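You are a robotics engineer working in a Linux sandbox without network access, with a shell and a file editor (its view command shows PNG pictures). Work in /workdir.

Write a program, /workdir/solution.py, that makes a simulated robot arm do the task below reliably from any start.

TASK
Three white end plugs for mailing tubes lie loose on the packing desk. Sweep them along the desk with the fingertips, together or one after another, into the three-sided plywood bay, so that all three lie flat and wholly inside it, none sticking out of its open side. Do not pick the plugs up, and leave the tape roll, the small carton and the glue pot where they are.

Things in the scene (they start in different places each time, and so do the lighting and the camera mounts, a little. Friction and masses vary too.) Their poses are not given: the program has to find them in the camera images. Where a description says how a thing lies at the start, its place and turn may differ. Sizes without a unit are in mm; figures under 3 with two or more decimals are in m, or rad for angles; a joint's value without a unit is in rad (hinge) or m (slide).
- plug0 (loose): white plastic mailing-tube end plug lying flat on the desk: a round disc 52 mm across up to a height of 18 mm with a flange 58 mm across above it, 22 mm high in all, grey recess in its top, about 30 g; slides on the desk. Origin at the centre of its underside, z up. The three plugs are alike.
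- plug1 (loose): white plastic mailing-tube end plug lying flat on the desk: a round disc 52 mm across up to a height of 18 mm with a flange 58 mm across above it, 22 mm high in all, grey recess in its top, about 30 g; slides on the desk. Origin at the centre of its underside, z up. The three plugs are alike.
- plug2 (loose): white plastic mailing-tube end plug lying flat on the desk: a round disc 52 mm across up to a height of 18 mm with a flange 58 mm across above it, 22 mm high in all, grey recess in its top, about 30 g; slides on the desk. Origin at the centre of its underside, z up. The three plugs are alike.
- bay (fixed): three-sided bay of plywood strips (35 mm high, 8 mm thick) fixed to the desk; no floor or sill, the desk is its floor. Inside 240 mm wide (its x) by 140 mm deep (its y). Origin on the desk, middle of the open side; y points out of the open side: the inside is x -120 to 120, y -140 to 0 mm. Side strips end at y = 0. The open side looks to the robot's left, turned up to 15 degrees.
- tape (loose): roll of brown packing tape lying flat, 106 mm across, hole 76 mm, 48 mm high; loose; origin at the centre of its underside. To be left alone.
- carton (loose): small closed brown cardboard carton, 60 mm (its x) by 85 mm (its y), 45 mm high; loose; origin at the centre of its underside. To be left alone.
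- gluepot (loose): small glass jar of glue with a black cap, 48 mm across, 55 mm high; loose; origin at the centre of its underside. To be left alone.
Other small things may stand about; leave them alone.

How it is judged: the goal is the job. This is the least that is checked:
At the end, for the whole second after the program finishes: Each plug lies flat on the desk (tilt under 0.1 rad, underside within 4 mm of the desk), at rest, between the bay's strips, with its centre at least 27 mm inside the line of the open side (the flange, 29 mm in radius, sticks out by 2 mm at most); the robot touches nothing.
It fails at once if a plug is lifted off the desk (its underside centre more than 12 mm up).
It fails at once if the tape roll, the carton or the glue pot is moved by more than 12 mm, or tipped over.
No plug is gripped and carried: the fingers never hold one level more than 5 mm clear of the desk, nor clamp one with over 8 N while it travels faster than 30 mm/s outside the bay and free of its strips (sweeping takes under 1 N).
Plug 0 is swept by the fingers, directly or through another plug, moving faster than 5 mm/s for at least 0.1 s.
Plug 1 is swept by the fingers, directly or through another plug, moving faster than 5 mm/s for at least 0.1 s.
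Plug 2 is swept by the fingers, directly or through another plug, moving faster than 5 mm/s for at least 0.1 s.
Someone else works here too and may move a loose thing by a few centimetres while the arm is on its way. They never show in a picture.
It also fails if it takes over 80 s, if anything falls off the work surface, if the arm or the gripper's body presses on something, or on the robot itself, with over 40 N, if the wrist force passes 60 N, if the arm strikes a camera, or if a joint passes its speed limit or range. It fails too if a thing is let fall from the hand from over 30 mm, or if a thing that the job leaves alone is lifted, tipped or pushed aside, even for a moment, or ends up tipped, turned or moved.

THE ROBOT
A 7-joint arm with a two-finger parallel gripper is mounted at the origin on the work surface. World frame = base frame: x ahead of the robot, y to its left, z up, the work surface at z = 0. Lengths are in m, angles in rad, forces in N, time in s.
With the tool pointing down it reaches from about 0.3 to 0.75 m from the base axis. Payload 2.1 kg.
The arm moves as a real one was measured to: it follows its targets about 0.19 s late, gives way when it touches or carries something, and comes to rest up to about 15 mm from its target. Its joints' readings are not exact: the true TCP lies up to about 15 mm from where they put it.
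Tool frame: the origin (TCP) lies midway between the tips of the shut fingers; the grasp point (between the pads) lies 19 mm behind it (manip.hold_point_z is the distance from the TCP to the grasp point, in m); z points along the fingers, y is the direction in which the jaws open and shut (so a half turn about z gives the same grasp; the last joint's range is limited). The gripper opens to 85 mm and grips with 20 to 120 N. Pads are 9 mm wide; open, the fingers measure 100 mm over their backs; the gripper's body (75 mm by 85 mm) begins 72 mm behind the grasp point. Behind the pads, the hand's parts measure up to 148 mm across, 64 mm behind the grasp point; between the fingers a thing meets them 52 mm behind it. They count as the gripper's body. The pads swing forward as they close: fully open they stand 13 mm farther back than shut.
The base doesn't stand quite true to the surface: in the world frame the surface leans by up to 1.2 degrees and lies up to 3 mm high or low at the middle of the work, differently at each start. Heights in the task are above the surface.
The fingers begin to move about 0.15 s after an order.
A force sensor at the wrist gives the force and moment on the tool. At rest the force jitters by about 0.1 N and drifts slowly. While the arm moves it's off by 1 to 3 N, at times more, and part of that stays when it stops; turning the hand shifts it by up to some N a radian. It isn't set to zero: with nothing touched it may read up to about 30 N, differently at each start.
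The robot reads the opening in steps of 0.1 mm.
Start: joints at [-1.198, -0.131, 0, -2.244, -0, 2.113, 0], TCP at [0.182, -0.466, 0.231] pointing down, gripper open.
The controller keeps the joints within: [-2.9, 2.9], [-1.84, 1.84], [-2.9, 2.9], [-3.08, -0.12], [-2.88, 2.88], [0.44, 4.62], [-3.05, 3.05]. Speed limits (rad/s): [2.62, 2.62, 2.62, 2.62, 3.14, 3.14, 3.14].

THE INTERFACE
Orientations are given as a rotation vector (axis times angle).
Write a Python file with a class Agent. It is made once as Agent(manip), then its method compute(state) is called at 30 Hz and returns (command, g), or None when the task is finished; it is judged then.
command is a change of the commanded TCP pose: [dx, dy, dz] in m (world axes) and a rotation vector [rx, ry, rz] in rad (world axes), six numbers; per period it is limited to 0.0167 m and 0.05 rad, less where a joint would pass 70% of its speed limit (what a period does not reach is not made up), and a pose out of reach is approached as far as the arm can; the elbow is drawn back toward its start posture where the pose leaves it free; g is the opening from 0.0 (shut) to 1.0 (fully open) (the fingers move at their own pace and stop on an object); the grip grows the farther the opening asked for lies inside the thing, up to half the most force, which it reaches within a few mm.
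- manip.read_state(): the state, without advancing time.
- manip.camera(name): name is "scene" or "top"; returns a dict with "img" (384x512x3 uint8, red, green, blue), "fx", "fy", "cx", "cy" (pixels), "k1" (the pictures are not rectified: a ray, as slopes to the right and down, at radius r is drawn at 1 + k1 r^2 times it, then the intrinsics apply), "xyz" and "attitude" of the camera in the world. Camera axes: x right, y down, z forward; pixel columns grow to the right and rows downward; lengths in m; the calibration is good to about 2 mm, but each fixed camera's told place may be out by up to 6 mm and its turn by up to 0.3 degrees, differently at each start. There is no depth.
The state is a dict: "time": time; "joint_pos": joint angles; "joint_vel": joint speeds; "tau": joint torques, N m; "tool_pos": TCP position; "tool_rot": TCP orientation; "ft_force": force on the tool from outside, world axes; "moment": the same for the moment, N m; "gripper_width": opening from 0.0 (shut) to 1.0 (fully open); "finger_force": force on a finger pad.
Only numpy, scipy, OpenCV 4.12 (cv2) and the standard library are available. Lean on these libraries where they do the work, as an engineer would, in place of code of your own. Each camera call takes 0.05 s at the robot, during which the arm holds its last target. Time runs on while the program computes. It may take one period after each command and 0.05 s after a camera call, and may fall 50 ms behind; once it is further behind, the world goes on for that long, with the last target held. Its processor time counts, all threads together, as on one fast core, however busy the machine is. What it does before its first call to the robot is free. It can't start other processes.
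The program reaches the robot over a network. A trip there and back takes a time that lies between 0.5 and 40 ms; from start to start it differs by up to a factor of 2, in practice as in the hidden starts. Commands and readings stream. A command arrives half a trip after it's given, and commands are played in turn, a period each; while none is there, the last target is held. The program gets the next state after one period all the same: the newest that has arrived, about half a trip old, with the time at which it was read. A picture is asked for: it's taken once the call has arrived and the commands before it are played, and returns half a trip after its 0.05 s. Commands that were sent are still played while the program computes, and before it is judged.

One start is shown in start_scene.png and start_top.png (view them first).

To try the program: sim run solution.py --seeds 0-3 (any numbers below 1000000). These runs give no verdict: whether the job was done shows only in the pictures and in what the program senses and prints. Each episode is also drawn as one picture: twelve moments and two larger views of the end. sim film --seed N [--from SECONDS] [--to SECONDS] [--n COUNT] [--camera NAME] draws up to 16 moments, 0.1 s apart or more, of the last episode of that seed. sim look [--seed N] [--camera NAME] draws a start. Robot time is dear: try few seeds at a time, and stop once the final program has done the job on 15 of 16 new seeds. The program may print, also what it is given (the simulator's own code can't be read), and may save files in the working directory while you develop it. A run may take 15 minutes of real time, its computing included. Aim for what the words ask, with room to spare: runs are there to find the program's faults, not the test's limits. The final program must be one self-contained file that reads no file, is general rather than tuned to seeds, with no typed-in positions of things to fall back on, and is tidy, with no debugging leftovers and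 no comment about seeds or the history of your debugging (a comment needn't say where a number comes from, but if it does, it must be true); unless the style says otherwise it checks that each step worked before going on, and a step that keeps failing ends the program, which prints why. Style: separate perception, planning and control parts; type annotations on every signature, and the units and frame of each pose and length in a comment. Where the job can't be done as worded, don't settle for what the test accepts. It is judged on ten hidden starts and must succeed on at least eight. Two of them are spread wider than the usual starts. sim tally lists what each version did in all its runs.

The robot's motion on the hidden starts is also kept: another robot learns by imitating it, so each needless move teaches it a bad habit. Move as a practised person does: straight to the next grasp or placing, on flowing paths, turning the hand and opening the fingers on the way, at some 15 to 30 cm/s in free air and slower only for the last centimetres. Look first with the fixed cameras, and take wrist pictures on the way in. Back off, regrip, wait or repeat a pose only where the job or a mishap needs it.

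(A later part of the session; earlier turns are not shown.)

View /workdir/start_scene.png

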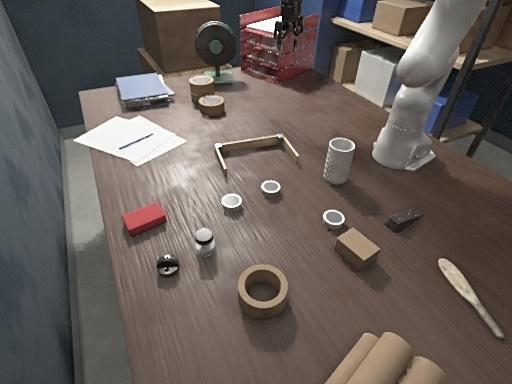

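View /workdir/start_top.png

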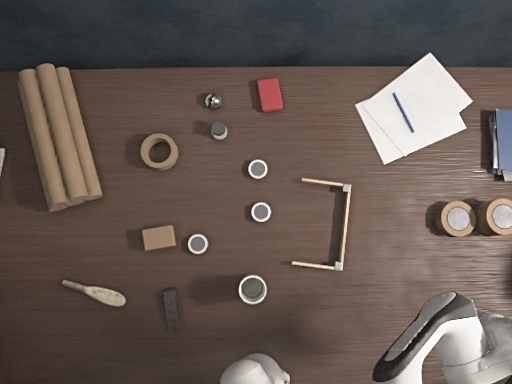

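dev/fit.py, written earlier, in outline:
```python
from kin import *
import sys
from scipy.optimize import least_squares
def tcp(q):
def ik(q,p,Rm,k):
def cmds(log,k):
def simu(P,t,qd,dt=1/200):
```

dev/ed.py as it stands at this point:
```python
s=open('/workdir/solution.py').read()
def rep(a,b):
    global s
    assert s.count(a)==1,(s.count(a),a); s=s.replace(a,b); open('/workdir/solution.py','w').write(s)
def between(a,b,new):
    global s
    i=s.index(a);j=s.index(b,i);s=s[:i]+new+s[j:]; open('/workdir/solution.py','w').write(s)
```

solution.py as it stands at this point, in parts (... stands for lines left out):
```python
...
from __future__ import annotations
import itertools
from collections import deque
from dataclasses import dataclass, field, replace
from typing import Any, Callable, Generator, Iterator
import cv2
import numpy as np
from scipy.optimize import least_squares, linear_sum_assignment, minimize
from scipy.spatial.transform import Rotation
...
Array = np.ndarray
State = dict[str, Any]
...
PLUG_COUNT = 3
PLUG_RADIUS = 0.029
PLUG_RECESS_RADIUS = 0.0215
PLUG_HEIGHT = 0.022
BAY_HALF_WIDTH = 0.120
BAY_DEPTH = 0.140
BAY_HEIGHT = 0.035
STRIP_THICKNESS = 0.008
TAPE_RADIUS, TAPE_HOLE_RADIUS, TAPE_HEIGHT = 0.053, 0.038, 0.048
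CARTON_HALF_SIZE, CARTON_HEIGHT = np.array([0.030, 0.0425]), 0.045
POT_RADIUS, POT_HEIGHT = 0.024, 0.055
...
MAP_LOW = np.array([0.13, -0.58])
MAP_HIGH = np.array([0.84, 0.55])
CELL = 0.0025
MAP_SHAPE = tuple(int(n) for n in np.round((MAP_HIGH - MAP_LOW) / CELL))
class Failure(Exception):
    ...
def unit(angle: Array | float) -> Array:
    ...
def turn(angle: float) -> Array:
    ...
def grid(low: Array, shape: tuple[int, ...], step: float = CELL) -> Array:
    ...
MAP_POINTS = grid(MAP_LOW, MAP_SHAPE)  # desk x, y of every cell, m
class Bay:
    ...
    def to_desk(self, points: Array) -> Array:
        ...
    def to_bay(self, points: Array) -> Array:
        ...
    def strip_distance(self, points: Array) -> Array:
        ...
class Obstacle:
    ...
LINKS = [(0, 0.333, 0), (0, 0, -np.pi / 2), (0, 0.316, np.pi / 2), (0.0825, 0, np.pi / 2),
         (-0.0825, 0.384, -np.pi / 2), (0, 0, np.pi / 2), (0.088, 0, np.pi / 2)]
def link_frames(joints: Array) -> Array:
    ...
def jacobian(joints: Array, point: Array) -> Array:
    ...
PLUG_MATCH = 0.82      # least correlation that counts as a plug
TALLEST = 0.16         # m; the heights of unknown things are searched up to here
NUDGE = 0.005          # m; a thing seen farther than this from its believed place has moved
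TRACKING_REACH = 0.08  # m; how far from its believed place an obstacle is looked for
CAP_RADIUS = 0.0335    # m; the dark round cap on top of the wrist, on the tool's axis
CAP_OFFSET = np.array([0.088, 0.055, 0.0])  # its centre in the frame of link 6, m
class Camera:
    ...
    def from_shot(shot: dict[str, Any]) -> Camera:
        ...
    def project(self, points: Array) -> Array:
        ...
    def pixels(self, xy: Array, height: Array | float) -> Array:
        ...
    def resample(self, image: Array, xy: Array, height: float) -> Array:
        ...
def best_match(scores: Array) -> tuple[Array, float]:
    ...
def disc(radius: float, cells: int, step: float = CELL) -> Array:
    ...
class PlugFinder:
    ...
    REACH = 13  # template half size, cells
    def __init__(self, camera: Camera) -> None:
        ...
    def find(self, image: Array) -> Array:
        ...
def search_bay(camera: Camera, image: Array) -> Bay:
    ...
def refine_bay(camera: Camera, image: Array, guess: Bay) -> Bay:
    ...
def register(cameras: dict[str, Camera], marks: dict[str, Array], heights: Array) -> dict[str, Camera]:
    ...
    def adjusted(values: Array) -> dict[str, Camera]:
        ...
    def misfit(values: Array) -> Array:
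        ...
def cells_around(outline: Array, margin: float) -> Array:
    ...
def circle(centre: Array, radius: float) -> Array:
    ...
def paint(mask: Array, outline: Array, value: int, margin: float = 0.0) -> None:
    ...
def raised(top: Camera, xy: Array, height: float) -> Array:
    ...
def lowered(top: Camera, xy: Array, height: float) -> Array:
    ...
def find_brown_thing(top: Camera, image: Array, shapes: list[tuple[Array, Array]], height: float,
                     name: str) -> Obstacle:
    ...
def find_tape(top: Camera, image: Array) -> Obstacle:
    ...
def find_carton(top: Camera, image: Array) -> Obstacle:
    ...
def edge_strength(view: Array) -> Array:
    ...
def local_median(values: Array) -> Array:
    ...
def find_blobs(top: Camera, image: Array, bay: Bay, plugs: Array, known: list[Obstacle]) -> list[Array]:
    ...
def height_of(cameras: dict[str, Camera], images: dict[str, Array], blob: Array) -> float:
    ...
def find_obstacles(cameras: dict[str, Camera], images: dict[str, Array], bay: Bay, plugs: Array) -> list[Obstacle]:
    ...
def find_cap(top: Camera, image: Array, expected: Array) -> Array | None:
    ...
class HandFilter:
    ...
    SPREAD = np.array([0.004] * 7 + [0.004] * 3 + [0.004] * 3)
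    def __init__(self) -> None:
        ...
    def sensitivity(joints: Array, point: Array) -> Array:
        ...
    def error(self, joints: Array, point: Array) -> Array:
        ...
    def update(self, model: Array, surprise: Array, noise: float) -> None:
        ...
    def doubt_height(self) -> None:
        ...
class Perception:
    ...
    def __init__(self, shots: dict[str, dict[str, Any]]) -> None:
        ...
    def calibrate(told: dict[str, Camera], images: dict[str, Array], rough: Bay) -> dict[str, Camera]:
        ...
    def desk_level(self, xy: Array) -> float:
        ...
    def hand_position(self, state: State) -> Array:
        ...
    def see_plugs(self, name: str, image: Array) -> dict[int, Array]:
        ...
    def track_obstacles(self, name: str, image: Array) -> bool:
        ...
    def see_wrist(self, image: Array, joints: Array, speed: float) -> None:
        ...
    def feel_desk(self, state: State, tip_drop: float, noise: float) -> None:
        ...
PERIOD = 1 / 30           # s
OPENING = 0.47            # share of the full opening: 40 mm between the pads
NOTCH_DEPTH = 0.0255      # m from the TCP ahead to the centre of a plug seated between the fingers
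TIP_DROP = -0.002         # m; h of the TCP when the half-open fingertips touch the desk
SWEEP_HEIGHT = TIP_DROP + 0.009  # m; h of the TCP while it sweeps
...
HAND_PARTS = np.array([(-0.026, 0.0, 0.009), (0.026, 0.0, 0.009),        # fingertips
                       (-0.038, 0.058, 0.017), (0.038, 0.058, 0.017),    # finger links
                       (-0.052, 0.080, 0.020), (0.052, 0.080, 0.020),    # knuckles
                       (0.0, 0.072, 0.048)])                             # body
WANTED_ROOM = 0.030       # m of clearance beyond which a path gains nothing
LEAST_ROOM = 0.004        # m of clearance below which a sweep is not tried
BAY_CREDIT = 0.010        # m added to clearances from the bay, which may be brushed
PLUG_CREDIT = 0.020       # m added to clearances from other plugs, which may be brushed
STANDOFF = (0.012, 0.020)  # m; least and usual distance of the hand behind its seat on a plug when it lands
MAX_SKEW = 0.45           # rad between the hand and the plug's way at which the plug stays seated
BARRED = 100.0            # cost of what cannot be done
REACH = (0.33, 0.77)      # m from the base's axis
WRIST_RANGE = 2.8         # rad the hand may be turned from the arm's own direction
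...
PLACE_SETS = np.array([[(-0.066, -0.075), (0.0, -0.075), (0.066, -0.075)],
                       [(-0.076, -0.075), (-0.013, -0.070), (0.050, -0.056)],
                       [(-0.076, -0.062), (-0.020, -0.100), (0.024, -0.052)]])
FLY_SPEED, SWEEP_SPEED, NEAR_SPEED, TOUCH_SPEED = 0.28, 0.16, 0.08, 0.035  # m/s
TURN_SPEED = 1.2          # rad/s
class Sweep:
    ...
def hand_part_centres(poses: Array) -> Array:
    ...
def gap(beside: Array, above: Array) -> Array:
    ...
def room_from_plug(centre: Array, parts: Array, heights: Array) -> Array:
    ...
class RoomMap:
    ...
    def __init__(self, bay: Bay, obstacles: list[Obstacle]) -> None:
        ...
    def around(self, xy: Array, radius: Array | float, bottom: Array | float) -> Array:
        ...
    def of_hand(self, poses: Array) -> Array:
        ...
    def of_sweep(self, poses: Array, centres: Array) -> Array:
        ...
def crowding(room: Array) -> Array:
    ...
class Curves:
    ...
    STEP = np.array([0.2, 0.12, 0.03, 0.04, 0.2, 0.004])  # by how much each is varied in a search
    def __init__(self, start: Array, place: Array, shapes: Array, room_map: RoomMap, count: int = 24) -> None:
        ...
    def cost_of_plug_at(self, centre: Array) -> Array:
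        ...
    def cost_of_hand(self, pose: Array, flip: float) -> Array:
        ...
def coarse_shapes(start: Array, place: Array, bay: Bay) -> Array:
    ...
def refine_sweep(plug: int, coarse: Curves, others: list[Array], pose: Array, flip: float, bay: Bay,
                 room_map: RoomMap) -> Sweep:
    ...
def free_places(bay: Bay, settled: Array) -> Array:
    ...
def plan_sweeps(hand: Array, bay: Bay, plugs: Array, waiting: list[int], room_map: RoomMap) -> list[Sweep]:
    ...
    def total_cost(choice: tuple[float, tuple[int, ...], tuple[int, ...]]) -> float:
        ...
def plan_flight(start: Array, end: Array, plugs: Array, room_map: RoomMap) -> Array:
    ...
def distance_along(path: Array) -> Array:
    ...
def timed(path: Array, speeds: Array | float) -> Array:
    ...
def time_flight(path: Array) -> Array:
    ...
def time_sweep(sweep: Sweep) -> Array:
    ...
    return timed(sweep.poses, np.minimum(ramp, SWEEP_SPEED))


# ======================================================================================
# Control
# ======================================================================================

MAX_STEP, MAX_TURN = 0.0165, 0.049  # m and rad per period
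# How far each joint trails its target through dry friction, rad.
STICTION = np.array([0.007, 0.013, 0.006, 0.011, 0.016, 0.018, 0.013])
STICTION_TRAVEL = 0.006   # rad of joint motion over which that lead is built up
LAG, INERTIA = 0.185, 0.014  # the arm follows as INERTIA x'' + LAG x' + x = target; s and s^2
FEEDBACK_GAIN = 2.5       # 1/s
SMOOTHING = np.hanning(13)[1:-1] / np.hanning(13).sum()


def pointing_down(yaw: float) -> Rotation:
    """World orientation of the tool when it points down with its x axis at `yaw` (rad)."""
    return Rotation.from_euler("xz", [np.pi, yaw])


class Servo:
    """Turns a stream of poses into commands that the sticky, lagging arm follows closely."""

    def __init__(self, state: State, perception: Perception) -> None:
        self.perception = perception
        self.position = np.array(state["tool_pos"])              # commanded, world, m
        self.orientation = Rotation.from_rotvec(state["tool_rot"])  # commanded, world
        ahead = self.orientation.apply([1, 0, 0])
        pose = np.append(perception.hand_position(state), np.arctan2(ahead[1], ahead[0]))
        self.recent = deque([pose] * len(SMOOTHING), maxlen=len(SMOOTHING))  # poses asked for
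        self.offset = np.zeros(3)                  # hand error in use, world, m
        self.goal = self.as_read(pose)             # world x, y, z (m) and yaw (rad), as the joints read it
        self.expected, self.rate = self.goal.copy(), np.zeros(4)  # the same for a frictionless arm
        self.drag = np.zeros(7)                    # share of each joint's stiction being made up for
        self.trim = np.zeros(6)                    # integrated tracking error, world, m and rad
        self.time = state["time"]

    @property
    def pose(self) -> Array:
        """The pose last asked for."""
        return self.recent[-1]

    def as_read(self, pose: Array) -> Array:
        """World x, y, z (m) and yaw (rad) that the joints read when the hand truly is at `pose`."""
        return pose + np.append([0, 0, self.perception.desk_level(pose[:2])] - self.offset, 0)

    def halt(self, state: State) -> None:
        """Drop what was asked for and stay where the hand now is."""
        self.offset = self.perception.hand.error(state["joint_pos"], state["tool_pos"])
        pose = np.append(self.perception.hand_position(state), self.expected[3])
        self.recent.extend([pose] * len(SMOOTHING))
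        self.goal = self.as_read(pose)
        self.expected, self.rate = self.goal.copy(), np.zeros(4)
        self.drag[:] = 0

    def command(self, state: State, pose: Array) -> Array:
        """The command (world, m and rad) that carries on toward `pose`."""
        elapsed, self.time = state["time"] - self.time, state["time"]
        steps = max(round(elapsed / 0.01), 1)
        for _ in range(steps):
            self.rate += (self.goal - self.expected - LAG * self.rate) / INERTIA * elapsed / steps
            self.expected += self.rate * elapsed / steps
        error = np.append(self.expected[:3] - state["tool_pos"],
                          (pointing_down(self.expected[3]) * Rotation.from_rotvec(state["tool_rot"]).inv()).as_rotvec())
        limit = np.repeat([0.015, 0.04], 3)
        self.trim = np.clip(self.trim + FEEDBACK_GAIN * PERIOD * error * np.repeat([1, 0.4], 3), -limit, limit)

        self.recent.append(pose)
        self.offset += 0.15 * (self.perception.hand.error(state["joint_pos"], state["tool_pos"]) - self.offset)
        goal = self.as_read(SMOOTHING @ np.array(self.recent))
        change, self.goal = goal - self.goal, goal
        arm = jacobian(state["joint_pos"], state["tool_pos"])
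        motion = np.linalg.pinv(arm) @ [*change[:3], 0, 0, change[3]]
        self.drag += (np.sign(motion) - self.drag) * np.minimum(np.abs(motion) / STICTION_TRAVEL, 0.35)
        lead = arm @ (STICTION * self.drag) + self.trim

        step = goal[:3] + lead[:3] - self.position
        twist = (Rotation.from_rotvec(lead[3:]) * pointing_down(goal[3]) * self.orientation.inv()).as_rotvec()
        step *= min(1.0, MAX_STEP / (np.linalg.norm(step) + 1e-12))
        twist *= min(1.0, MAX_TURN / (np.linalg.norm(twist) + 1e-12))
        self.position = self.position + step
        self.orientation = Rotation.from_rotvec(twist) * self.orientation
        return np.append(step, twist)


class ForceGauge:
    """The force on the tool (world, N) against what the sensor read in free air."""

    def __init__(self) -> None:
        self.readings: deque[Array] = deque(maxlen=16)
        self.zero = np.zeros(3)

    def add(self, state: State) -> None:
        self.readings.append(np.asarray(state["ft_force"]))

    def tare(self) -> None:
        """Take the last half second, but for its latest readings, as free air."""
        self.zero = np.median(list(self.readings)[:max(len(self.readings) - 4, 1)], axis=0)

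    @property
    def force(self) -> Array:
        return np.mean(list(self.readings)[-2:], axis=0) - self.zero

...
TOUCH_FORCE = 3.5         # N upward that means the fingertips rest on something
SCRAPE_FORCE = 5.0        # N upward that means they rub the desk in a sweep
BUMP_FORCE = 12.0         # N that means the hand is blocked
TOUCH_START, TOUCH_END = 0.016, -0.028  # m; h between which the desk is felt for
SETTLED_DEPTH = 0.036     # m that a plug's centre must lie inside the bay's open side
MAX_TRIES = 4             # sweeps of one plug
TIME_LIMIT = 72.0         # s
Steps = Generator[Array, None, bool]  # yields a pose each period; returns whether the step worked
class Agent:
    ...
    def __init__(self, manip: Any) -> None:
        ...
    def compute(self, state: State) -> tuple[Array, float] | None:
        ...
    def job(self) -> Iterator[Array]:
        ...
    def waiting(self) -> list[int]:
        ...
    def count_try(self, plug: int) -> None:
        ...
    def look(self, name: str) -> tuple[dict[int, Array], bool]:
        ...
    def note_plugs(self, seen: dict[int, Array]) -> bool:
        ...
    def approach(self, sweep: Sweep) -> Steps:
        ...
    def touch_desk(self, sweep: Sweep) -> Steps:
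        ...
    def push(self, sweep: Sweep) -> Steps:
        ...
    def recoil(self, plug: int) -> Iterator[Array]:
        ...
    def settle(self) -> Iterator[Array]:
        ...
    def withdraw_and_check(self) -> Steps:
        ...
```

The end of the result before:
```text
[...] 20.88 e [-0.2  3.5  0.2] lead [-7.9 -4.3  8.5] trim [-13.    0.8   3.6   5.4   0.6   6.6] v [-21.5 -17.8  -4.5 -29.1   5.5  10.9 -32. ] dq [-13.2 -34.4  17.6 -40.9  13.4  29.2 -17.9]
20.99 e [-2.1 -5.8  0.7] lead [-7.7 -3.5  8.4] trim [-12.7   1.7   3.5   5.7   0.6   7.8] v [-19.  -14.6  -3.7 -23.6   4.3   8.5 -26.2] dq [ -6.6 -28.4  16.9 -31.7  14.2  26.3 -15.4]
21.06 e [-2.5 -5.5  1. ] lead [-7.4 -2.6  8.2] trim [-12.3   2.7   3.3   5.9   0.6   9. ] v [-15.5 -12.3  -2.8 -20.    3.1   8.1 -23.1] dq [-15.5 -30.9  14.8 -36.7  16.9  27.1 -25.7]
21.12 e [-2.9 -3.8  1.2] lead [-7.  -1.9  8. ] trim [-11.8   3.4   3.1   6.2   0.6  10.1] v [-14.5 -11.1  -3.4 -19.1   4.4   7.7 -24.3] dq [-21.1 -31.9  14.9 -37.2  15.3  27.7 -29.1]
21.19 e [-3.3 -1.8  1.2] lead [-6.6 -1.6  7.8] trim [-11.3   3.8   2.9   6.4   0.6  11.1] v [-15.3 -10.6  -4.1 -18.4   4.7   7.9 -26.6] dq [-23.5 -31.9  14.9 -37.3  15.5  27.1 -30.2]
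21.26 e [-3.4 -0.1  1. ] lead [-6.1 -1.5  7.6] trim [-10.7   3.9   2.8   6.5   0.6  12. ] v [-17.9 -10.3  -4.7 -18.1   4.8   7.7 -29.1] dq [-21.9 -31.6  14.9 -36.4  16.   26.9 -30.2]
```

```bash
cd /workdir/dev; cat > t10.py <<'E'
from fit import *
import sys
np.set_printoptions(precision=4,suppress=True,linewidth=220)
def data(name):
    d=pickle.load(open(f'data/{name}.pkl','rb'))
    if name=='e1': L=d[0];cm=[(l['cmd'],l['cmdr']) for l in L];ok=np.array([np.linalg.norm(l['ft_force']-L[0]['ft_force'])<4 for l in L])
    else: L=d['log'];cm=[(l['cmd'],l['cmdr']) for l in L[:1]+L[:-1]];ok=np.array([np.linalg.norm(l['F'])<4 for l in L])
    t=np.array([l['time'] for l in L]);v=np.array([l['joint_vel'] for l in L]);q=np.array([l['joint_pos'] for l in L]);tau=np.array([l['tau'] for l in L])
    E=[]
    for l,(p,r) in zip(L,cm):
        qq=ik(l['joint_pos'],p,R.from_rotvec(r).as_matrix(),0);E.append(qq-l['joint_pos'])
    return t,q,v,np.gradient(v,t,axis=0),tau,np.array(E),ok&(np.gradient(t)<.035)
if __name__=='__main__':
  im=np.full((900,1800,3),255,np.uint8)
  for name,col in (('e1',(255,0,0)),('run3',(0,0,255)),('run2',(0,160,0))):
    t,q,v,a,tau,E,ok=data(name)
    for k,j in enumerate((1,3,5,6)):
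        m=ok&(abs(v[:,j])>.02);sg=np.sign(v[:,j])
        X=np.c_[v[:,j],sg,sg*abs(tau[:,j])/30,a[:,1],a[:,3],a[:,j]*(j>3),t*0+1][m];c=np.linalg.lstsq(X,E[m,j],rcond=None)[0];print(name,j+1,c,np.std(E[m,j]-X@c))
        y=E[m,j]-X[:,3:6]@c[3:6]-.15*v[m,j]
        for x_,y_ in zip(v[m,j],y): cv2.circle(im,(int(225+450*k+x_*300),int(450-y_*4000)),1,col,-1)
  for y in range(50,900,80):cv2.line(im,(0,y),(1800,y),(200,200,200))
  cv2.imwrite('a.png',im)
E
python3 t10.py
```

View /workdir/dev/a.png

```text
e1 2 [ 0.1633  0.0472 -0.0224  0.0237  0.      0.     -0.0076] 0.005725718942082292
e1 4 [ 0.263   0.0032  0.0138  0.014   0.0162  0.     -0.0008] 0.010482792953904212
e1 6 [ 0.1765 -0.026   0.5638  0.0036 -0.0072  0.0139 -0.0123] 0.005763839870835584
e1 7 [ 0.1683 -0.0794  7.8003 -0.0006  0.0019  0.0015 -0.0008] 0.005384128868332285
run3 2 [ 0.2476  0.0212 -0.0014  0.018   0.0046  0.     -0.0045] 0.009112096068625916
run3 4 [ 0.2756  0.0142  0.0048  0.0066  0.0209  0.     -0.0009] 0.009342376000031962
run3 6 [ 0.1551  0.0068  0.2318 -0.0007 -0.0033  0.01   -0.0056] 0.007437363402490966
run3 7 [ 0.1824  0.0649 -3.0991 -0.0034 -0.0003  0.0166 -0.0027] 0.008907299622246373
run2 2 [ 0.2398  0.0262 -0.0112  0.0245 -0.0033  0.     -0.0038] 0.014358645835846813
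run2 4 [ 0.2645 -0.04    0.0732  0.0091  0.017   0.      0.0034] 0.008588124418314889
run2 6 [ 0.1307  0.0756 -0.5121  0.0138 -0.0127  0.0026  0.0094] 0.007846701100629778
run2 7 [ 0.1795 -0.0939  8.7726 -0.0026 -0.0069 -0.0056  0.0005] 0.013980725337375466
```

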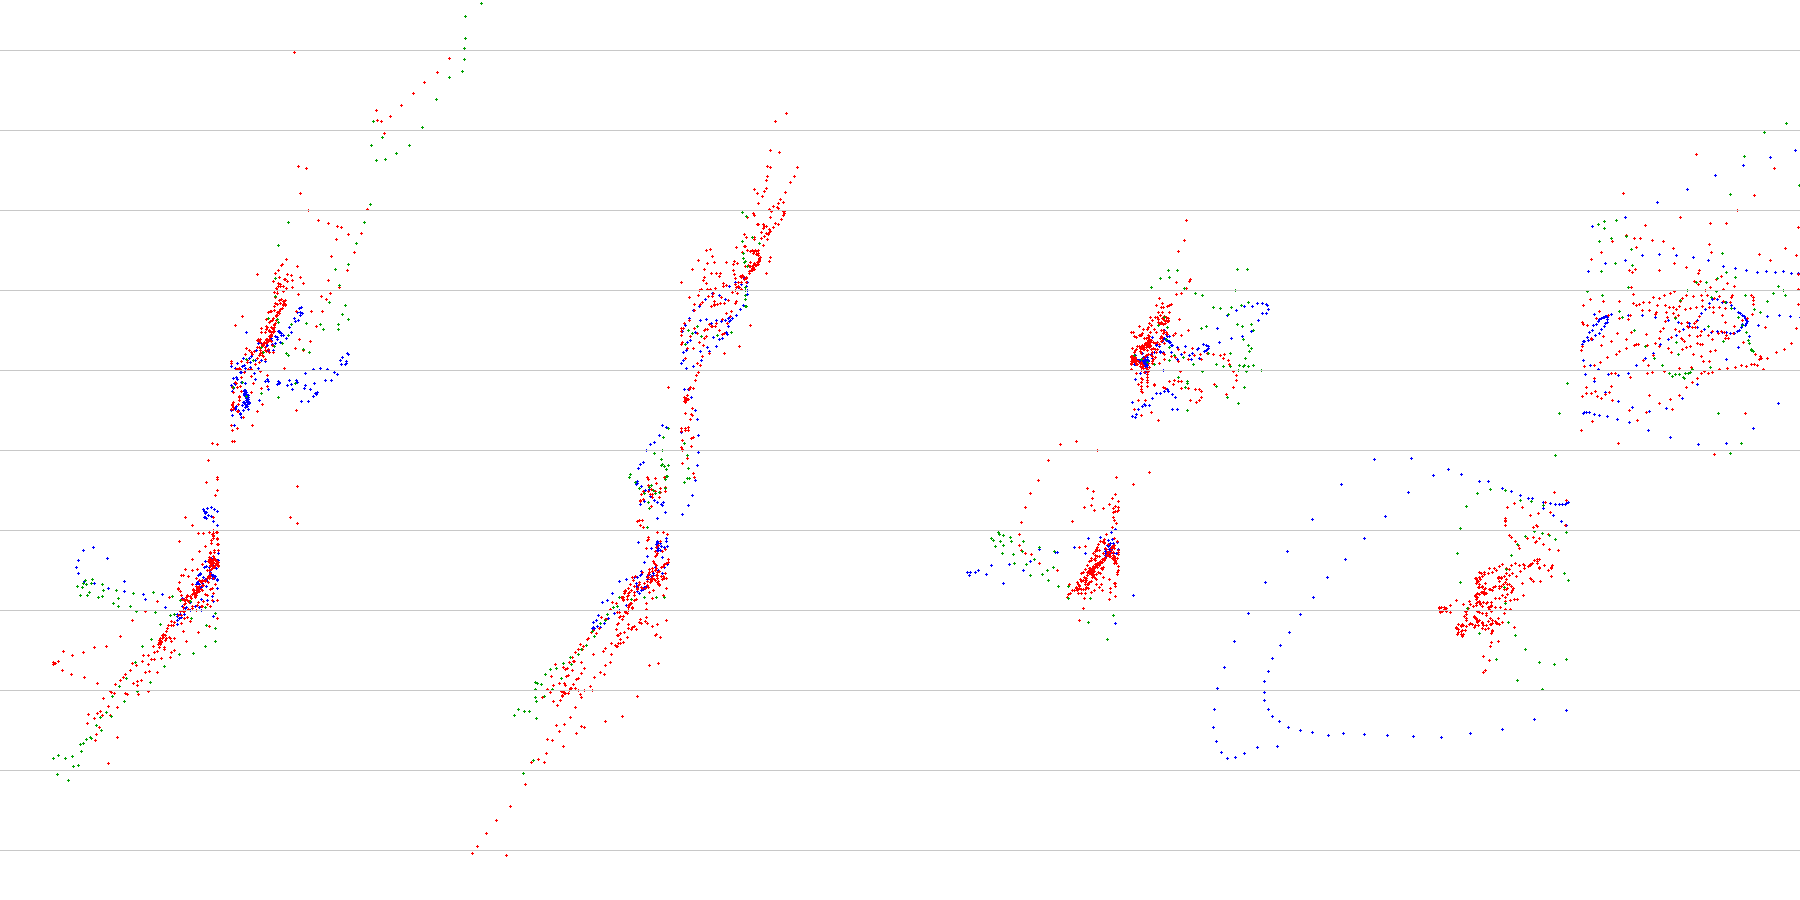

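```bash
cd /workdir/dev; cat > dyn.py <<'E'
from t10 import *
MS=[4.97,.647,3.228,3.588,1.226,1.667,.735,1.3];CM=np.array([(.0039,.0021,-.05),(-.003,-.0287,.0035),(.0275,.039,-.0665),(-.053,.104,.027),(-.012,.041,-.038),(.06,-.014,-.01),(.01,-.004,.0616),(0,0,.18)])
def mass(q):
    F=frames(q);M=np.zeros((7,7));z=F[:,:3,2]
    for i,(m,c) in enumerate(zip(MS,CM)):
        k=min(i,6);p=F[k,:3,:3]@c+F[k,:3,3];J=np.cross(z,p-F[:,:3,3]).T;J[:,k+1:]=0;W=z.T.copy();W[:,k+1:]=0;M+=m*J.T@J+m*.005*W.T@W
    return M
def jf(q,off):
    T=frames(q)[-1];return jac(q,T[:3,3]+off*T[:3,2])
KQ=np.array([40,30,50,25,35,25,10.])
if __name__=='__main__':
  D={n:data(n) for n in('e1','run3','run2')}
  for off in (.107,.2984):
   for names in (D,['e1'],['run3']):
    A=[];B=[]
    for n in names:
      for t,q,v,a,tau,E,ok in zip(*D[n]):
        mv=abs(v)>.025
        if not ok or mv.sum()<3:continue
        J=jf(q,off);Gt=J[:3].T@J[:3];Gr=J[3:].T@J[3:];nl=np.linalg.svd(J)[2][-1]
        X=np.c_[-Gt@E,-Gr@E,Gt@v,Gr@v,mass(q)@a,a,np.diag(v),np.diag(np.sign(v))][mv];y=(KQ*E)[mv];w=(KQ*nl)[mv]
        Pn=np.eye(mv.sum())-np.outer(w,w)/(w@w+1e-3);A.append(Pn@X);B.append(Pn@y)
    A=np.vstack(A);B=np.concatenate(B);c=np.linalg.lstsq(A,B,rcond=None)[0];np.set_printoptions(precision=2)
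    print(off,list(names),'Kx',c[:2],'Dx',c[2:4],'M',c[4:6],'D',c[6:13],'f',c[13:],np.std(B-A@c),np.std(B))
E
python3 dyn.py
```

```text
0.107 ['e1', 'run3', 'run2'] Kx [-32.74   2.37] Dx [-13.31   0.4 ] M [0.1 0.3] D [ 9.27  8.05 10.46  7.34  7.95  3.77  1.84] f [0.21 0.47 0.37 0.33 0.71 0.64 0.28] 0.23008789509091082 1.6606129556738813
0.107 ['e1'] Kx [-16.25   2.16] Dx [-15.01   0.51] M [0.2  0.23] D [12.4   7.81 13.29  7.25  8.78  3.92  1.73] f [0.08 0.45 0.17 0.43 0.51 0.52 0.25] 0.15253521312820104 1.2273072691167823
0.107 ['run3'] Kx [-40.96   1.77] Dx [-11.5    0.02] M [0.03 0.32] D [8.34 7.96 9.88 7.03 7.56 3.38 1.63] f [0.12 0.5  0.2  0.4  0.84 0.72 0.37] 0.2087323509445743 1.6131573060049107
0.2984 ['e1', 'run3', 'run2'] Kx [-9.95  2.01] Dx [-8.01  0.33] M [0.16 0.3 ] D [8.7  7.9  9.46 7.62 8.09 3.96 1.84] f [0.26 0.49 0.43 0.35 0.68 0.58 0.28] 0.23058973648118006 1.6606129556738813
0.2984 ['e1'] Kx [-5.87  1.31] Dx [-9.49  0.32] M [0.22 0.23] D [10.46  7.08 10.9   7.62  8.59  4.07  1.78] f [0.2  0.48 0.29 0.39 0.51 0.49 0.22] 0.16581371550767016 1.2273072691167823
0.2984 ['run3'] Kx [-17.13   2.18] Dx [-6.96  0.05] M [0.1  0.31] D [8.01 7.96 9.08 7.18 7.68 3.45 1.65] f [0.16 0.54 0.34 0.42 0.81 0.69 0.37] 0.21054159106196174 1.6131573060049107
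```

```bash
cd /workdir/dev; cat > t11.py <<'E'
from dyn import *
np.set_printoptions(precision=2)
def greg(q):
    F=frames(q);z=F[:,:3,2];cols=[]
    for k in range(1,7):
        for c in (np.zeros(3),*np.eye(3)):
            g=np.cross(z,F[k,:3,:3]@c+(F[k,:3,3]-F[:,:3,3])*(not c.any()))[:,2]*9.81;g[k+1:]=0;cols.append(g)
    return np.array(cols).T
D={n:data(n) for n in('e1','run3')}
for n in D:
  for off in (.107,.2984):
    A=[];B=[];Z=[]
    for t,q,v,a,tau,E,ok in zip(*D[n]):
        if not ok:continue
        J=jf(q,off);Gt=J[:3].T@J[:3];Gr=J[3:].T@J[3:];nl=np.linalg.svd(J)[2][-1]
        X=np.c_[Gt@E,Gr@E,-Gt@v,-Gr@v,np.diag(E),-np.diag(v),greg(q)];w=KQ*nl
        Pn=np.eye(7)-np.outer(w,w)/(w@w);A.append(Pn@X);B.append(Pn@tau);Z.append((X[:,18:],tau,v,mass(q)@a,a))
    A=np.vstack(A);B=np.concatenate(B);c=np.linalg.lstsq(A,B,rcond=1e-6)[0]
    print(n,off,'Kx',c[:2],'Dx',c[2:4],'K',c[4:11],'D',c[11:18],(B-A@c).reshape(-1,7).std(0))
  r=np.array([z[1]-z[0]@c[18:] for z in Z]);v=np.array([z[2] for z in Z]);Ma=np.array([z[3] for z in Z]);a=np.array([z[4] for z in Z])
  for j in range(7):
    m=abs(v[:,j])>.025;X=np.c_[np.sign(v[m,j]),v[m,j],Ma[m,j],a[m,j],np.ones(m.sum())];k=np.linalg.lstsq(X,r[m,j],rcond=None)[0];print('  ',j+1,k,np.std(r[m,j]-X@k).round(2))
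E
python3 t11.py
```

```text
e1 0.107 Kx [239.45   5.11] Dx [29.02  1.02] K [15.84 28.29 29.52 21.5  33.45 20.16  8.88] D [6.27 6.25 7.55 4.47 6.53 2.72 1.35] [0.16 0.29 0.12 0.22 0.13 0.14 0.16]
e1 0.2984 Kx [172.31   4.1 ] Dx [19.05  0.64] K [35.49 41.76 54.47 15.41 30.49 21.79  9.59] D [ 8.53  8.2  12.45  2.74  6.53  3.46  1.63] [0.19 0.3  0.15 0.3  0.14 0.21 0.17]
   1 [ 0.64  0.72  0.99  0.22 -0.04] 0.13
   2 [ 1.09  0.3   0.99  0.23 -0.51] 0.15
   3 [ 0.87 -1.26  0.8   0.45  0.21] 0.13
   4 [0.84 0.68 1.03 0.04 0.27] 0.1
   5 [ 0.96 -1.04  4.09  0.01  0.23] 0.15
   6 [ 0.63 -0.11 -0.17 -0.11  0.15] 0.11
   7 [ 0.39  0.06  0.68  0.04 -0.01] 0.02
run3 0.107 Kx [215.87  14.39] Dx [24.41  2.01] K [25.44 24.7  25.42 14.22 48.07 16.03  5.31] D [ 7.4   6.12  9.14  2.87 10.89  1.83  0.87] [0.58 0.43 0.44 0.32 0.24 0.16 0.14]
run3 0.2984 Kx [146.03  10.14] Dx [13.97  1.03] K [59.99 36.74 46.97 10.1  47.49 23.85  5.13] D [11.88  7.77 13.4   1.95 11.44  4.37  0.82] [0.61 0.44 0.44 0.42 0.28 0.26 0.13]
   1 [ 0.66  0.88  0.86  0.37 -0.37] 0.4
   2 [ 1.09  0.96  0.55  0.44 -0.42] 0.51
   3 [ 0.77 -4.61  1.14 -0.4   0.24] 0.66
   4 [0.77 0.53 1.06 0.06 0.29] 0.18
   5 [0.9  0.09 1.19 0.05 0.04] 0.1
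   6 [ 0.57 -0.4   1.44  0.1   0.11] 0.12
   7 [0.39 0.02 0.55 0.04 0.  ] 0.01
```

```bash
cd /workdir/dev; cat > plant.py <<'E'
from dyn import *
DQ=np.array([4,6,5,5,3,2,1.])
P0=dict(kx=400,kr=15,dx=37,dr=2,delay=.04,f=np.array([.65,1.1,.8,.8,.92,.6,.39]),visc=np.array([.7,.5,.5,.6,.2,.1,.05]),arm=np.array([.2,.2,.2,.1,.07,.07,.04]),k=.029,ks=1,ds=1)
class Plant:
    def __init__(s,q,t,P=P0): s.P=P;s.q=q.copy();s.v=q*0;s.qd=q.copy();s.t=t;s.hist=[(t-1,q.copy()),(t,q.copy())]
    def target(s,p,r):
        s.hist.append((s.t+1e-6,s.qd));s.qd=ik(s.qd,p,r,s.P['k']);s.hist.append((s.t+1/30-1e-4,s.qd));s.hist=s.hist[-14:]
    def run(s,T):
        P=s.P;J=jf(s.q,.107);K=np.diag(KQ)*P['ks']+J.T*np.repeat([P['kx'],P['kr']],3)@J;D=np.diag(DQ*P['ds']+P['visc'])+J.T*np.repeat([P['dx'],P['dr']],3)@J
        M=mass(s.q)+np.diag(P['arm']);n=max(int(round(T/.011)),1);dt=T/n;H=M+dt*D;ht=np.maximum.accumulate([h[0] for h in s.hist]);hq=np.array([h[1] for h in s.hist])
        for i in range(n):
            s.t+=dt;u=np.array([np.interp(s.t-P['delay'],ht,c) for c in hq.T]);b=M@s.v+dt*K@(u-s.q);v=s.v.copy()
            for it in range(5):
                for j in range(7):
                    w=b[j]-H[j]@v+H[j,j]*v[j];v[j]=np.sign(w)*max(abs(w)-P['f'][j]*dt,0)/H[j,j]
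            s.v=v;s.q=s.q+v*dt
def replay(name,P,t0=0,t1=99):
    d=pickle.load(open(f'data/{name}.pkl','rb'));L=d[0] if name=='e1' else d['log'];C=L[1:] if name=='e1' else L
    pl=Plant(L[0]['joint_pos'],L[0]['time'],P);e=[]
    for l,c,n in zip(L,C,L[1:]):
        if n['time']>t1:break
        e.append(tcp(pl.q)[0]-l['tool_pos']);T=n['time']-l['time']
        if T>.04:pl.run(T-1/30)
        pl.target(c['cmd'],R.from_rotvec(c['cmdr']).as_matrix());pl.run(1/30)
    return np.array(e)*1e3
if __name__=='__main__':
  np.set_printoptions(precision=2)
  for ch in ({},{'delay':.02},{'delay':.06},{'delay':.08},{'kx':750},{'f':P0['f']*1.2},{'f':P0['f']*.8},{'ds':1.2}):
    print(ch,[replay(n,{**P0,**ch}).std(0) for n in('e1','run3')])
E
python3 plant.py
```

```text
{} [array([1.67, 3.22, 2.8 ]), array([2.07, 5.5 , 2.77])]
{'delay': 0.02} [array([2.61, 4.89, 3.55]), array([2.89, 8.31, 3.42])]
{'delay': 0.06} [array([0.87, 1.7 , 2.26]), array([1.37, 2.8 , 2.28])]
{'delay': 0.08} [array([0.83, 1.22, 2.1 ]), array([1.04, 1.19, 2.05])]
{'kx': 750} [array([3.94, 7.53, 5.93]), array([ 5.2 , 13.48,  5.22])]
{'f': array([0.78, 1.32, 0.96, 0.96, 1.1 , 0.72, 0.47])} [array([1.68, 2.78, 2.38]), array([1.69, 5.13, 2.41])]
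{'f': array([0.52, 0.88, 0.64, 0.64, 0.74, 0.48, 0.31])} [array([2.09, 3.7 , 3.35]), array([2.57, 5.88, 3.2 ])]
{'ds': 1.2} [array([1.52, 2.78, 2.46]), array([1.49, 4.87, 2.34])]
```

```bash
cd /workdir/dev; python3 - <<'E'
from ed import *
between('MAX_STEP, MAX_TURN','def pointing_down','''MAX_STEP, MAX_TURN = 0.0165, 0.049  # m and rad per period
# A model of how the arm follows its target, identified from logged motions: springs and dampers
# at the joints and at the flange, dry friction and inertia at the joints, and a mass at the wrist.
JOINT_SPRING = np.array([40, 30, 50, 25, 35, 25, 10.0])           # N m/rad
JOINT_DAMPER = np.array([4.7, 6.5, 5.5, 5.6, 3.2, 2.1, 1.05])     # N m s/rad
JOINT_FRICTION = np.array([0.65, 1.1, 0.8, 0.8, 0.9, 0.6, 0.39])  # N m
JOINT_INERTIA = np.array([0.3, 0.8, 0.3, 0.15, 0.1, 0.1, 0.04])   # kg m^2
FLANGE_SPRING = np.repeat([400.0, 15.0], 3)                       # N/m and N m/rad
FLANGE_DAMPER = np.repeat([37.0, 2.0], 3)                         # N s/m and N m s/rad
WRIST_MASS = 4.0          # kg
FLANGE_OFFSET = 0.107     # m along the last link's axis
DELAY = 0.08              # s before a command begins to act
ELBOW_RETURN = 0.9        # 1/s at which the controller draws the elbow back
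SLIP_RATE = 0.05          # rad/s from which a joint's friction is made up for in full
PROPORTIONAL_GAIN, INTEGRAL_GAIN = 0.4, 2.0  # 1 and 1/s
SMOOTHING = np.hanning(15)[1:-1] / np.hanning(15).sum()


''')
between('class Servo:','class ForceGauge','''class Servo:
    """Smooths a stream of poses and turns it into commands that the soft, sticky arm follows closely."""

    def __init__(self, state: State, perception: Perception) -> None:
        self.perception = perception
        self.position = np.array(state["tool_pos"])                 # commanded, world, m
        self.orientation = Rotation.from_rotvec(state["tool_rot"])  # commanded, world
        self.trim = np.zeros(6)                                     # integrated error, world, m and rad
        self.halt(state)

    def halt(self, state: State) -> None:
        """Drop what was asked for and stay where the hand now is."""
        ahead = Rotation.from_rotvec(state["tool_rot"]).apply([1, 0, 0])
        azimuth = np.arctan2(state["tool_pos"][1], state["tool_pos"][0])
        yaw = azimuth + np.angle(complex(*ahead[:2]) * np.exp(-1j * azimuth))
        pose = np.append(self.perception.hand_position(state), yaw)
        self.offset = self.perception.hand.error(state["joint_pos"], state["tool_pos"])  # world, m
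        self.asked = deque([pose] * len(SMOOTHING), maxlen=len(SMOOTHING))
        # The last smoothed goals, a period apart: world x, y, z (m) and yaw (rad) as the joints read them.
        self.goals = deque([np.append(state["tool_pos"], yaw)] * 6, maxlen=6)
        self.slip = np.zeros(7)  # signed share of each joint's friction being made up for

    @property
    def pose(self) -> Array:
        """The pose last asked for."""
        return self.asked[-1]

    @property
    def expected(self) -> Array:
        """The goal at which the arm should be now."""
        late, share = divmod(DELAY / PERIOD + 2, 1)
        return (1 - share) * self.goals[-1 - int(late)] + share * self.goals[-2 - int(late)]

    def ask(self, state: State, pose: Array) -> None:
        """Take the pose for the next period."""
        self.asked.append(pose)
        self.offset += 0.12 * (self.perception.hand.error(state["joint_pos"], state["tool_pos"]) - self.offset)
        goal = SMOOTHING @ np.array(self.asked)
        goal[2] += self.perception.desk_level(goal[:2])
        goal[:3] -= self.offset
        self.goals.append(goal)

    def lead(self, state: State) -> Array:
        """How far (world, m and rad) the target must run ahead to overcome damping, friction and inertia."""
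        joints = state["joint_pos"]
        last_link = link_frames(joints)[-1]
        tool, flange, wrist = (jacobian(joints, point) for point in (
            state["tool_pos"], last_link[:3, 3] + FLANGE_OFFSET * last_link[:3, 2], last_link[:3, 3]))
        inverse = np.linalg.pinv(tool)
        before, now, after = self.goals[-3], self.goals[-2], self.goals[-1]
        rate = inverse[:, [0, 1, 2, 5]] @ (after - before) / (2 * PERIOD)
        rate -= (np.eye(7) - inverse @ tool)[2] * ELBOW_RETURN * joints[2]
        speeding = inverse[:, [0, 1, 2, 5]] @ (after - 2 * now + before) / PERIOD ** 2
        self.slip += (np.sign(rate) - self.slip) * 0.5 * np.minimum(np.abs(rate) / SLIP_RATE, 1)
        torque = (JOINT_DAMPER * rate + flange.T @ (FLANGE_DAMPER * (flange @ rate)) + JOINT_FRICTION * self.slip
                  + JOINT_INERTIA * speeding + WRIST_MASS * wrist[:3].T @ (wrist[:3] @ speeding))
        return tool @ np.linalg.solve(np.diag(JOINT_SPRING) + flange.T * FLANGE_SPRING @ flange, torque)

    def command(self, state: State) -> Array:
        """The change of the commanded pose for this period: world, m and rad."""
        expected, goal = self.expected, self.goals[-2]
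        error = np.append(expected[:3] - state["tool_pos"],
                          (pointing_down(expected[3]) * Rotation.from_rotvec(state["tool_rot"]).inv()).as_rotvec())
        limit = np.repeat([0.012, 0.03], 3)
        self.trim = np.clip(self.trim + INTEGRAL_GAIN * PERIOD * error, -limit, limit)
        lead = self.lead(state) + self.trim + PROPORTIONAL_GAIN * np.clip(error, -limit, limit)
        step = goal[:3] + lead[:3] - self.position
        target = pointing_down(goal[3] + lead[5])
        twist = (Rotation.from_rotvec([*lead[3:5], 0]) * target * self.orientation.inv()).as_rotvec()
        step *= min(1.0, MAX_STEP / (np.linalg.norm(step) + 1e-12))
        twist *= min(1.0, MAX_TURN / (np.linalg.norm(twist) + 1e-12))
        self.position = self.position + step
        self.orientation = Rotation.from_rotvec(twist) * self.orientation
        return np.append(step, twist)


''')
E
cat > tune.py <<'E'
from plant import *
import plant as PL
sys.path.insert(0,'/workdir');import solution as S
np.set_printoptions(precision=1)
class Per:
    class hand:
        error=staticmethod(lambda q,p:np.zeros(3))
    desk_level=staticmethod(lambda xy:0.)
    hand_position=staticmethod(lambda st:st['tool_pos'].copy())
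def timeline(seed):
    d=load(seed);P=S.Perception({n:d[n] for n in('top','scene')});rm=S.RoomMap(P.bay,P.obstacles)
    h=np.array([.182,-.465,.23,-1.198]);out=[];ph=[];pl=P.plugs.copy()
    for w in S.plan_sweeps(h,P.bay,P.plugs,[0,1,2],rm):
        f=S.time_flight(S.plan_flight(h,w.poses[0],pl,rm));p=S.time_sweep(w);h=p[-1]+[0,.012,.008,0];pl[w.plug]=w.centres[-1]
        r=S.timed(np.array([p[-1],h]),.08);out+=[*f,*p,p[-1],p[-1],*r];ph+=[0]*len(f)+[1]*len(p)+[0]*(len(r)+2)
    return out,ph
try: TL=pickle.load(open('data/tl.pkl','rb'))
except: TL={s:timeline(s) for s in(3,8)};pickle.dump(TL,open('data/tl.pkl','wb'))
def run(seed,P,looks=True):
    tl,ph=TL[seed];pl=Plant(Q0,0,{**P0,'delay':.08,**P})
    def st():
        p,r=tcp(pl.q);return dict(time=pl.t,joint_pos=pl.q,tool_pos=p,tool_rot=R.from_matrix(r).as_rotvec())
    sv=S.Servo(st(),Per);i=0;clock=0;o=[]
    while i<len(tl)-3:
        s=st()
        while clock<pl.t+1/60:
            if looks and i%25==24: pl.run(.05);s=st()
            sv.ask(s,tl[i]);i+=1;clock+=1/30
        c=sv.command(s);o.append((pl.t,ph[max(i-10,0)],*s['tool_pos'],*sv.expected[:3],*c[:3]));pl.target(sv.position,sv.orientation.as_matrix());pl.run(1/30)
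    o=np.array(o);e=(o[:,2:5]-o[:,5:8])*1e3;m=o[:,1]==1;v=np.gradient(o[:,5:8],axis=0);v/=np.linalg.norm(v,axis=1,keepdims=True)+1e-9
    cr=np.linalg.norm(e-(e*v).sum(1,keepdims=True)*v,axis=1)
    return o,e,'push max %s cross %.1f rms %.1f fly cross %.1f jerk %.2f'%(abs(e[m]).max(0),cr[m].max(),np.sqrt((cr[m]**2).mean()),cr[~m].max(),np.diff(o[:,8:],axis=0).std()*1e3)
if __name__=='__main__':
  for P in ({},{'f':P0['f']*1.25},{'f':P0['f']*.75},{'delay':.12}):
    for kp,ki in((0,2),(.4,2),(.8,2)):
        S.PROPORTIONAL_GAIN,S.INTEGRAL_GAIN=kp,ki;print(P and str(P)[:22],kp,ki,*[run(s,P)[2] for s in TL],sep=' | ')
  S.PROPORTIONAL_GAIN,S.INTEGRAL_GAIN=.4,2
  o,e,_=run(3,{});im=np.full((500,1900,3),255,np.uint8);t=o[:,0];k=1900/t[-1]
  for y,c in((150-e[:,0]*8,(0,0,255)),(150-e[:,1]*8,(0,160,0)),(150-e[:,2]*8,(255,0,0)),(t*0+150,(0,0,0)),(490-np.linalg.norm(np.gradient(o[:,2:5],t,axis=0),axis=1)*500,(0,0,0)),(490-np.linalg.norm(o[:,8:],axis=1)*30*500,(255,150,150))):cv2.polylines(im,[np.c_[t*k,y].astype(np.int32)],False,c)
  cv2.imwrite('a.png',im)
E
OMP_NUM_THREADS=1 python3 tune.py
```

View /workdir/dev/a.png

```text
{} | 0 | 2 | push max [3.1 6.9 4.9] cross 5.3 rms 1.6 fly cross 5.6 jerk 1.26 | push max [4.3 6.4 3.7] cross 5.0 rms 2.3 fly cross 6.0 jerk 1.16
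{} | 0.4 | 2 | push max [3.2 7.  5.1] cross 5.1 rms 1.3 fly cross 4.8 jerk 1.23 | push max [3.2 5.1 3.3] cross 3.7 rms 1.8 fly cross 5.4 jerk 1.15
{} | 0.8 | 2 | push max [3.9 9.7 7.2] cross 7.1 rms 1.9 fly cross 5.7 jerk 1.17 | push max [3.2 9.  4. ] cross 4.6 rms 2.0 fly cross 6.8 jerk 1.08
{'f': array([0.8, 1.4, | 0 | 2 | push max [3.8 7.  5. ] cross 5.5 rms 1.5 fly cross 5.4 jerk 1.26 | push max [4.5 6.3 3.8] cross 4.5 rms 2.2 fly cross 7.5 jerk 1.16
{'f': array([0.8, 1.4, | 0.4 | 2 | push max [3.6 7.  4.8] cross 4.8 rms 1.3 fly cross 4.6 jerk 1.23 | push max [3.3 5.9 3.9] cross 3.9 rms 1.9 fly cross 6.7 jerk 1.15
{'f': array([0.8, 1.4, | 0.8 | 2 | push max [4.3 9.8 6.4] cross 6.4 rms 1.7 fly cross 6.1 jerk 1.16 | push max [ 3.1 10.2  4.5] cross 4.6 rms 2.1 fly cross 6.6 jerk 1.08
{'f': array([0.5, 0.8, | 0 | 2 | push max [4.5 6.9 5. ] cross 6.3 rms 2.2 fly cross 6.5 jerk 1.26 | push max [4.9 6.6 4.1] cross 5.5 rms 2.7 fly cross 5.5 jerk 1.16
{'f': array([0.5, 0.8, | 0.4 | 2 | push max [3.5 7.  5.5] cross 5.5 rms 1.5 fly cross 5.2 jerk 1.23 | push max [3.6 6.5 3.6] cross 5.2 rms 2.1 fly cross 5.0 jerk 1.14
{'f': array([0.5, 0.8, | 0.8 | 2 | push max [3.5 9.7 7.9] cross 7.7 rms 2.1 fly cross 5.9 jerk 1.17 | push max [4.  9.  4.1] cross 5.3 rms 2.2 fly cross 7.5 jerk 1.08
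{'delay': 0.12} | 0 | 2 | push max [ 7.  11.5  8.4] cross 10.1 rms 4.3 fly cross 12.6 jerk 1.25 | push max [7.4 9.2 7.4] cross 11.5 rms 4.5 fly cross 16.4 jerk 1.14
{'delay': 0.12} | 0.4 | 2 | push max [5.  7.5 9.2] cross 9.3 rms 3.5 fly cross 11.2 jerk 1.24 | push max [6.7 8.2 6.5] cross 7.8 rms 3.6 fly cross 14.9 jerk 1.14
{'delay': 0.12} | 0.8 | 2 | push max [ 6.3 14.2 12.6] cross 12.9 rms 4.4 fly cross 13.6 jerk 1.29 | push max [ 6.9 13.1  8.9] cross 13.2 rms 4.6 fly cross 17.1 jerk 1.15
```

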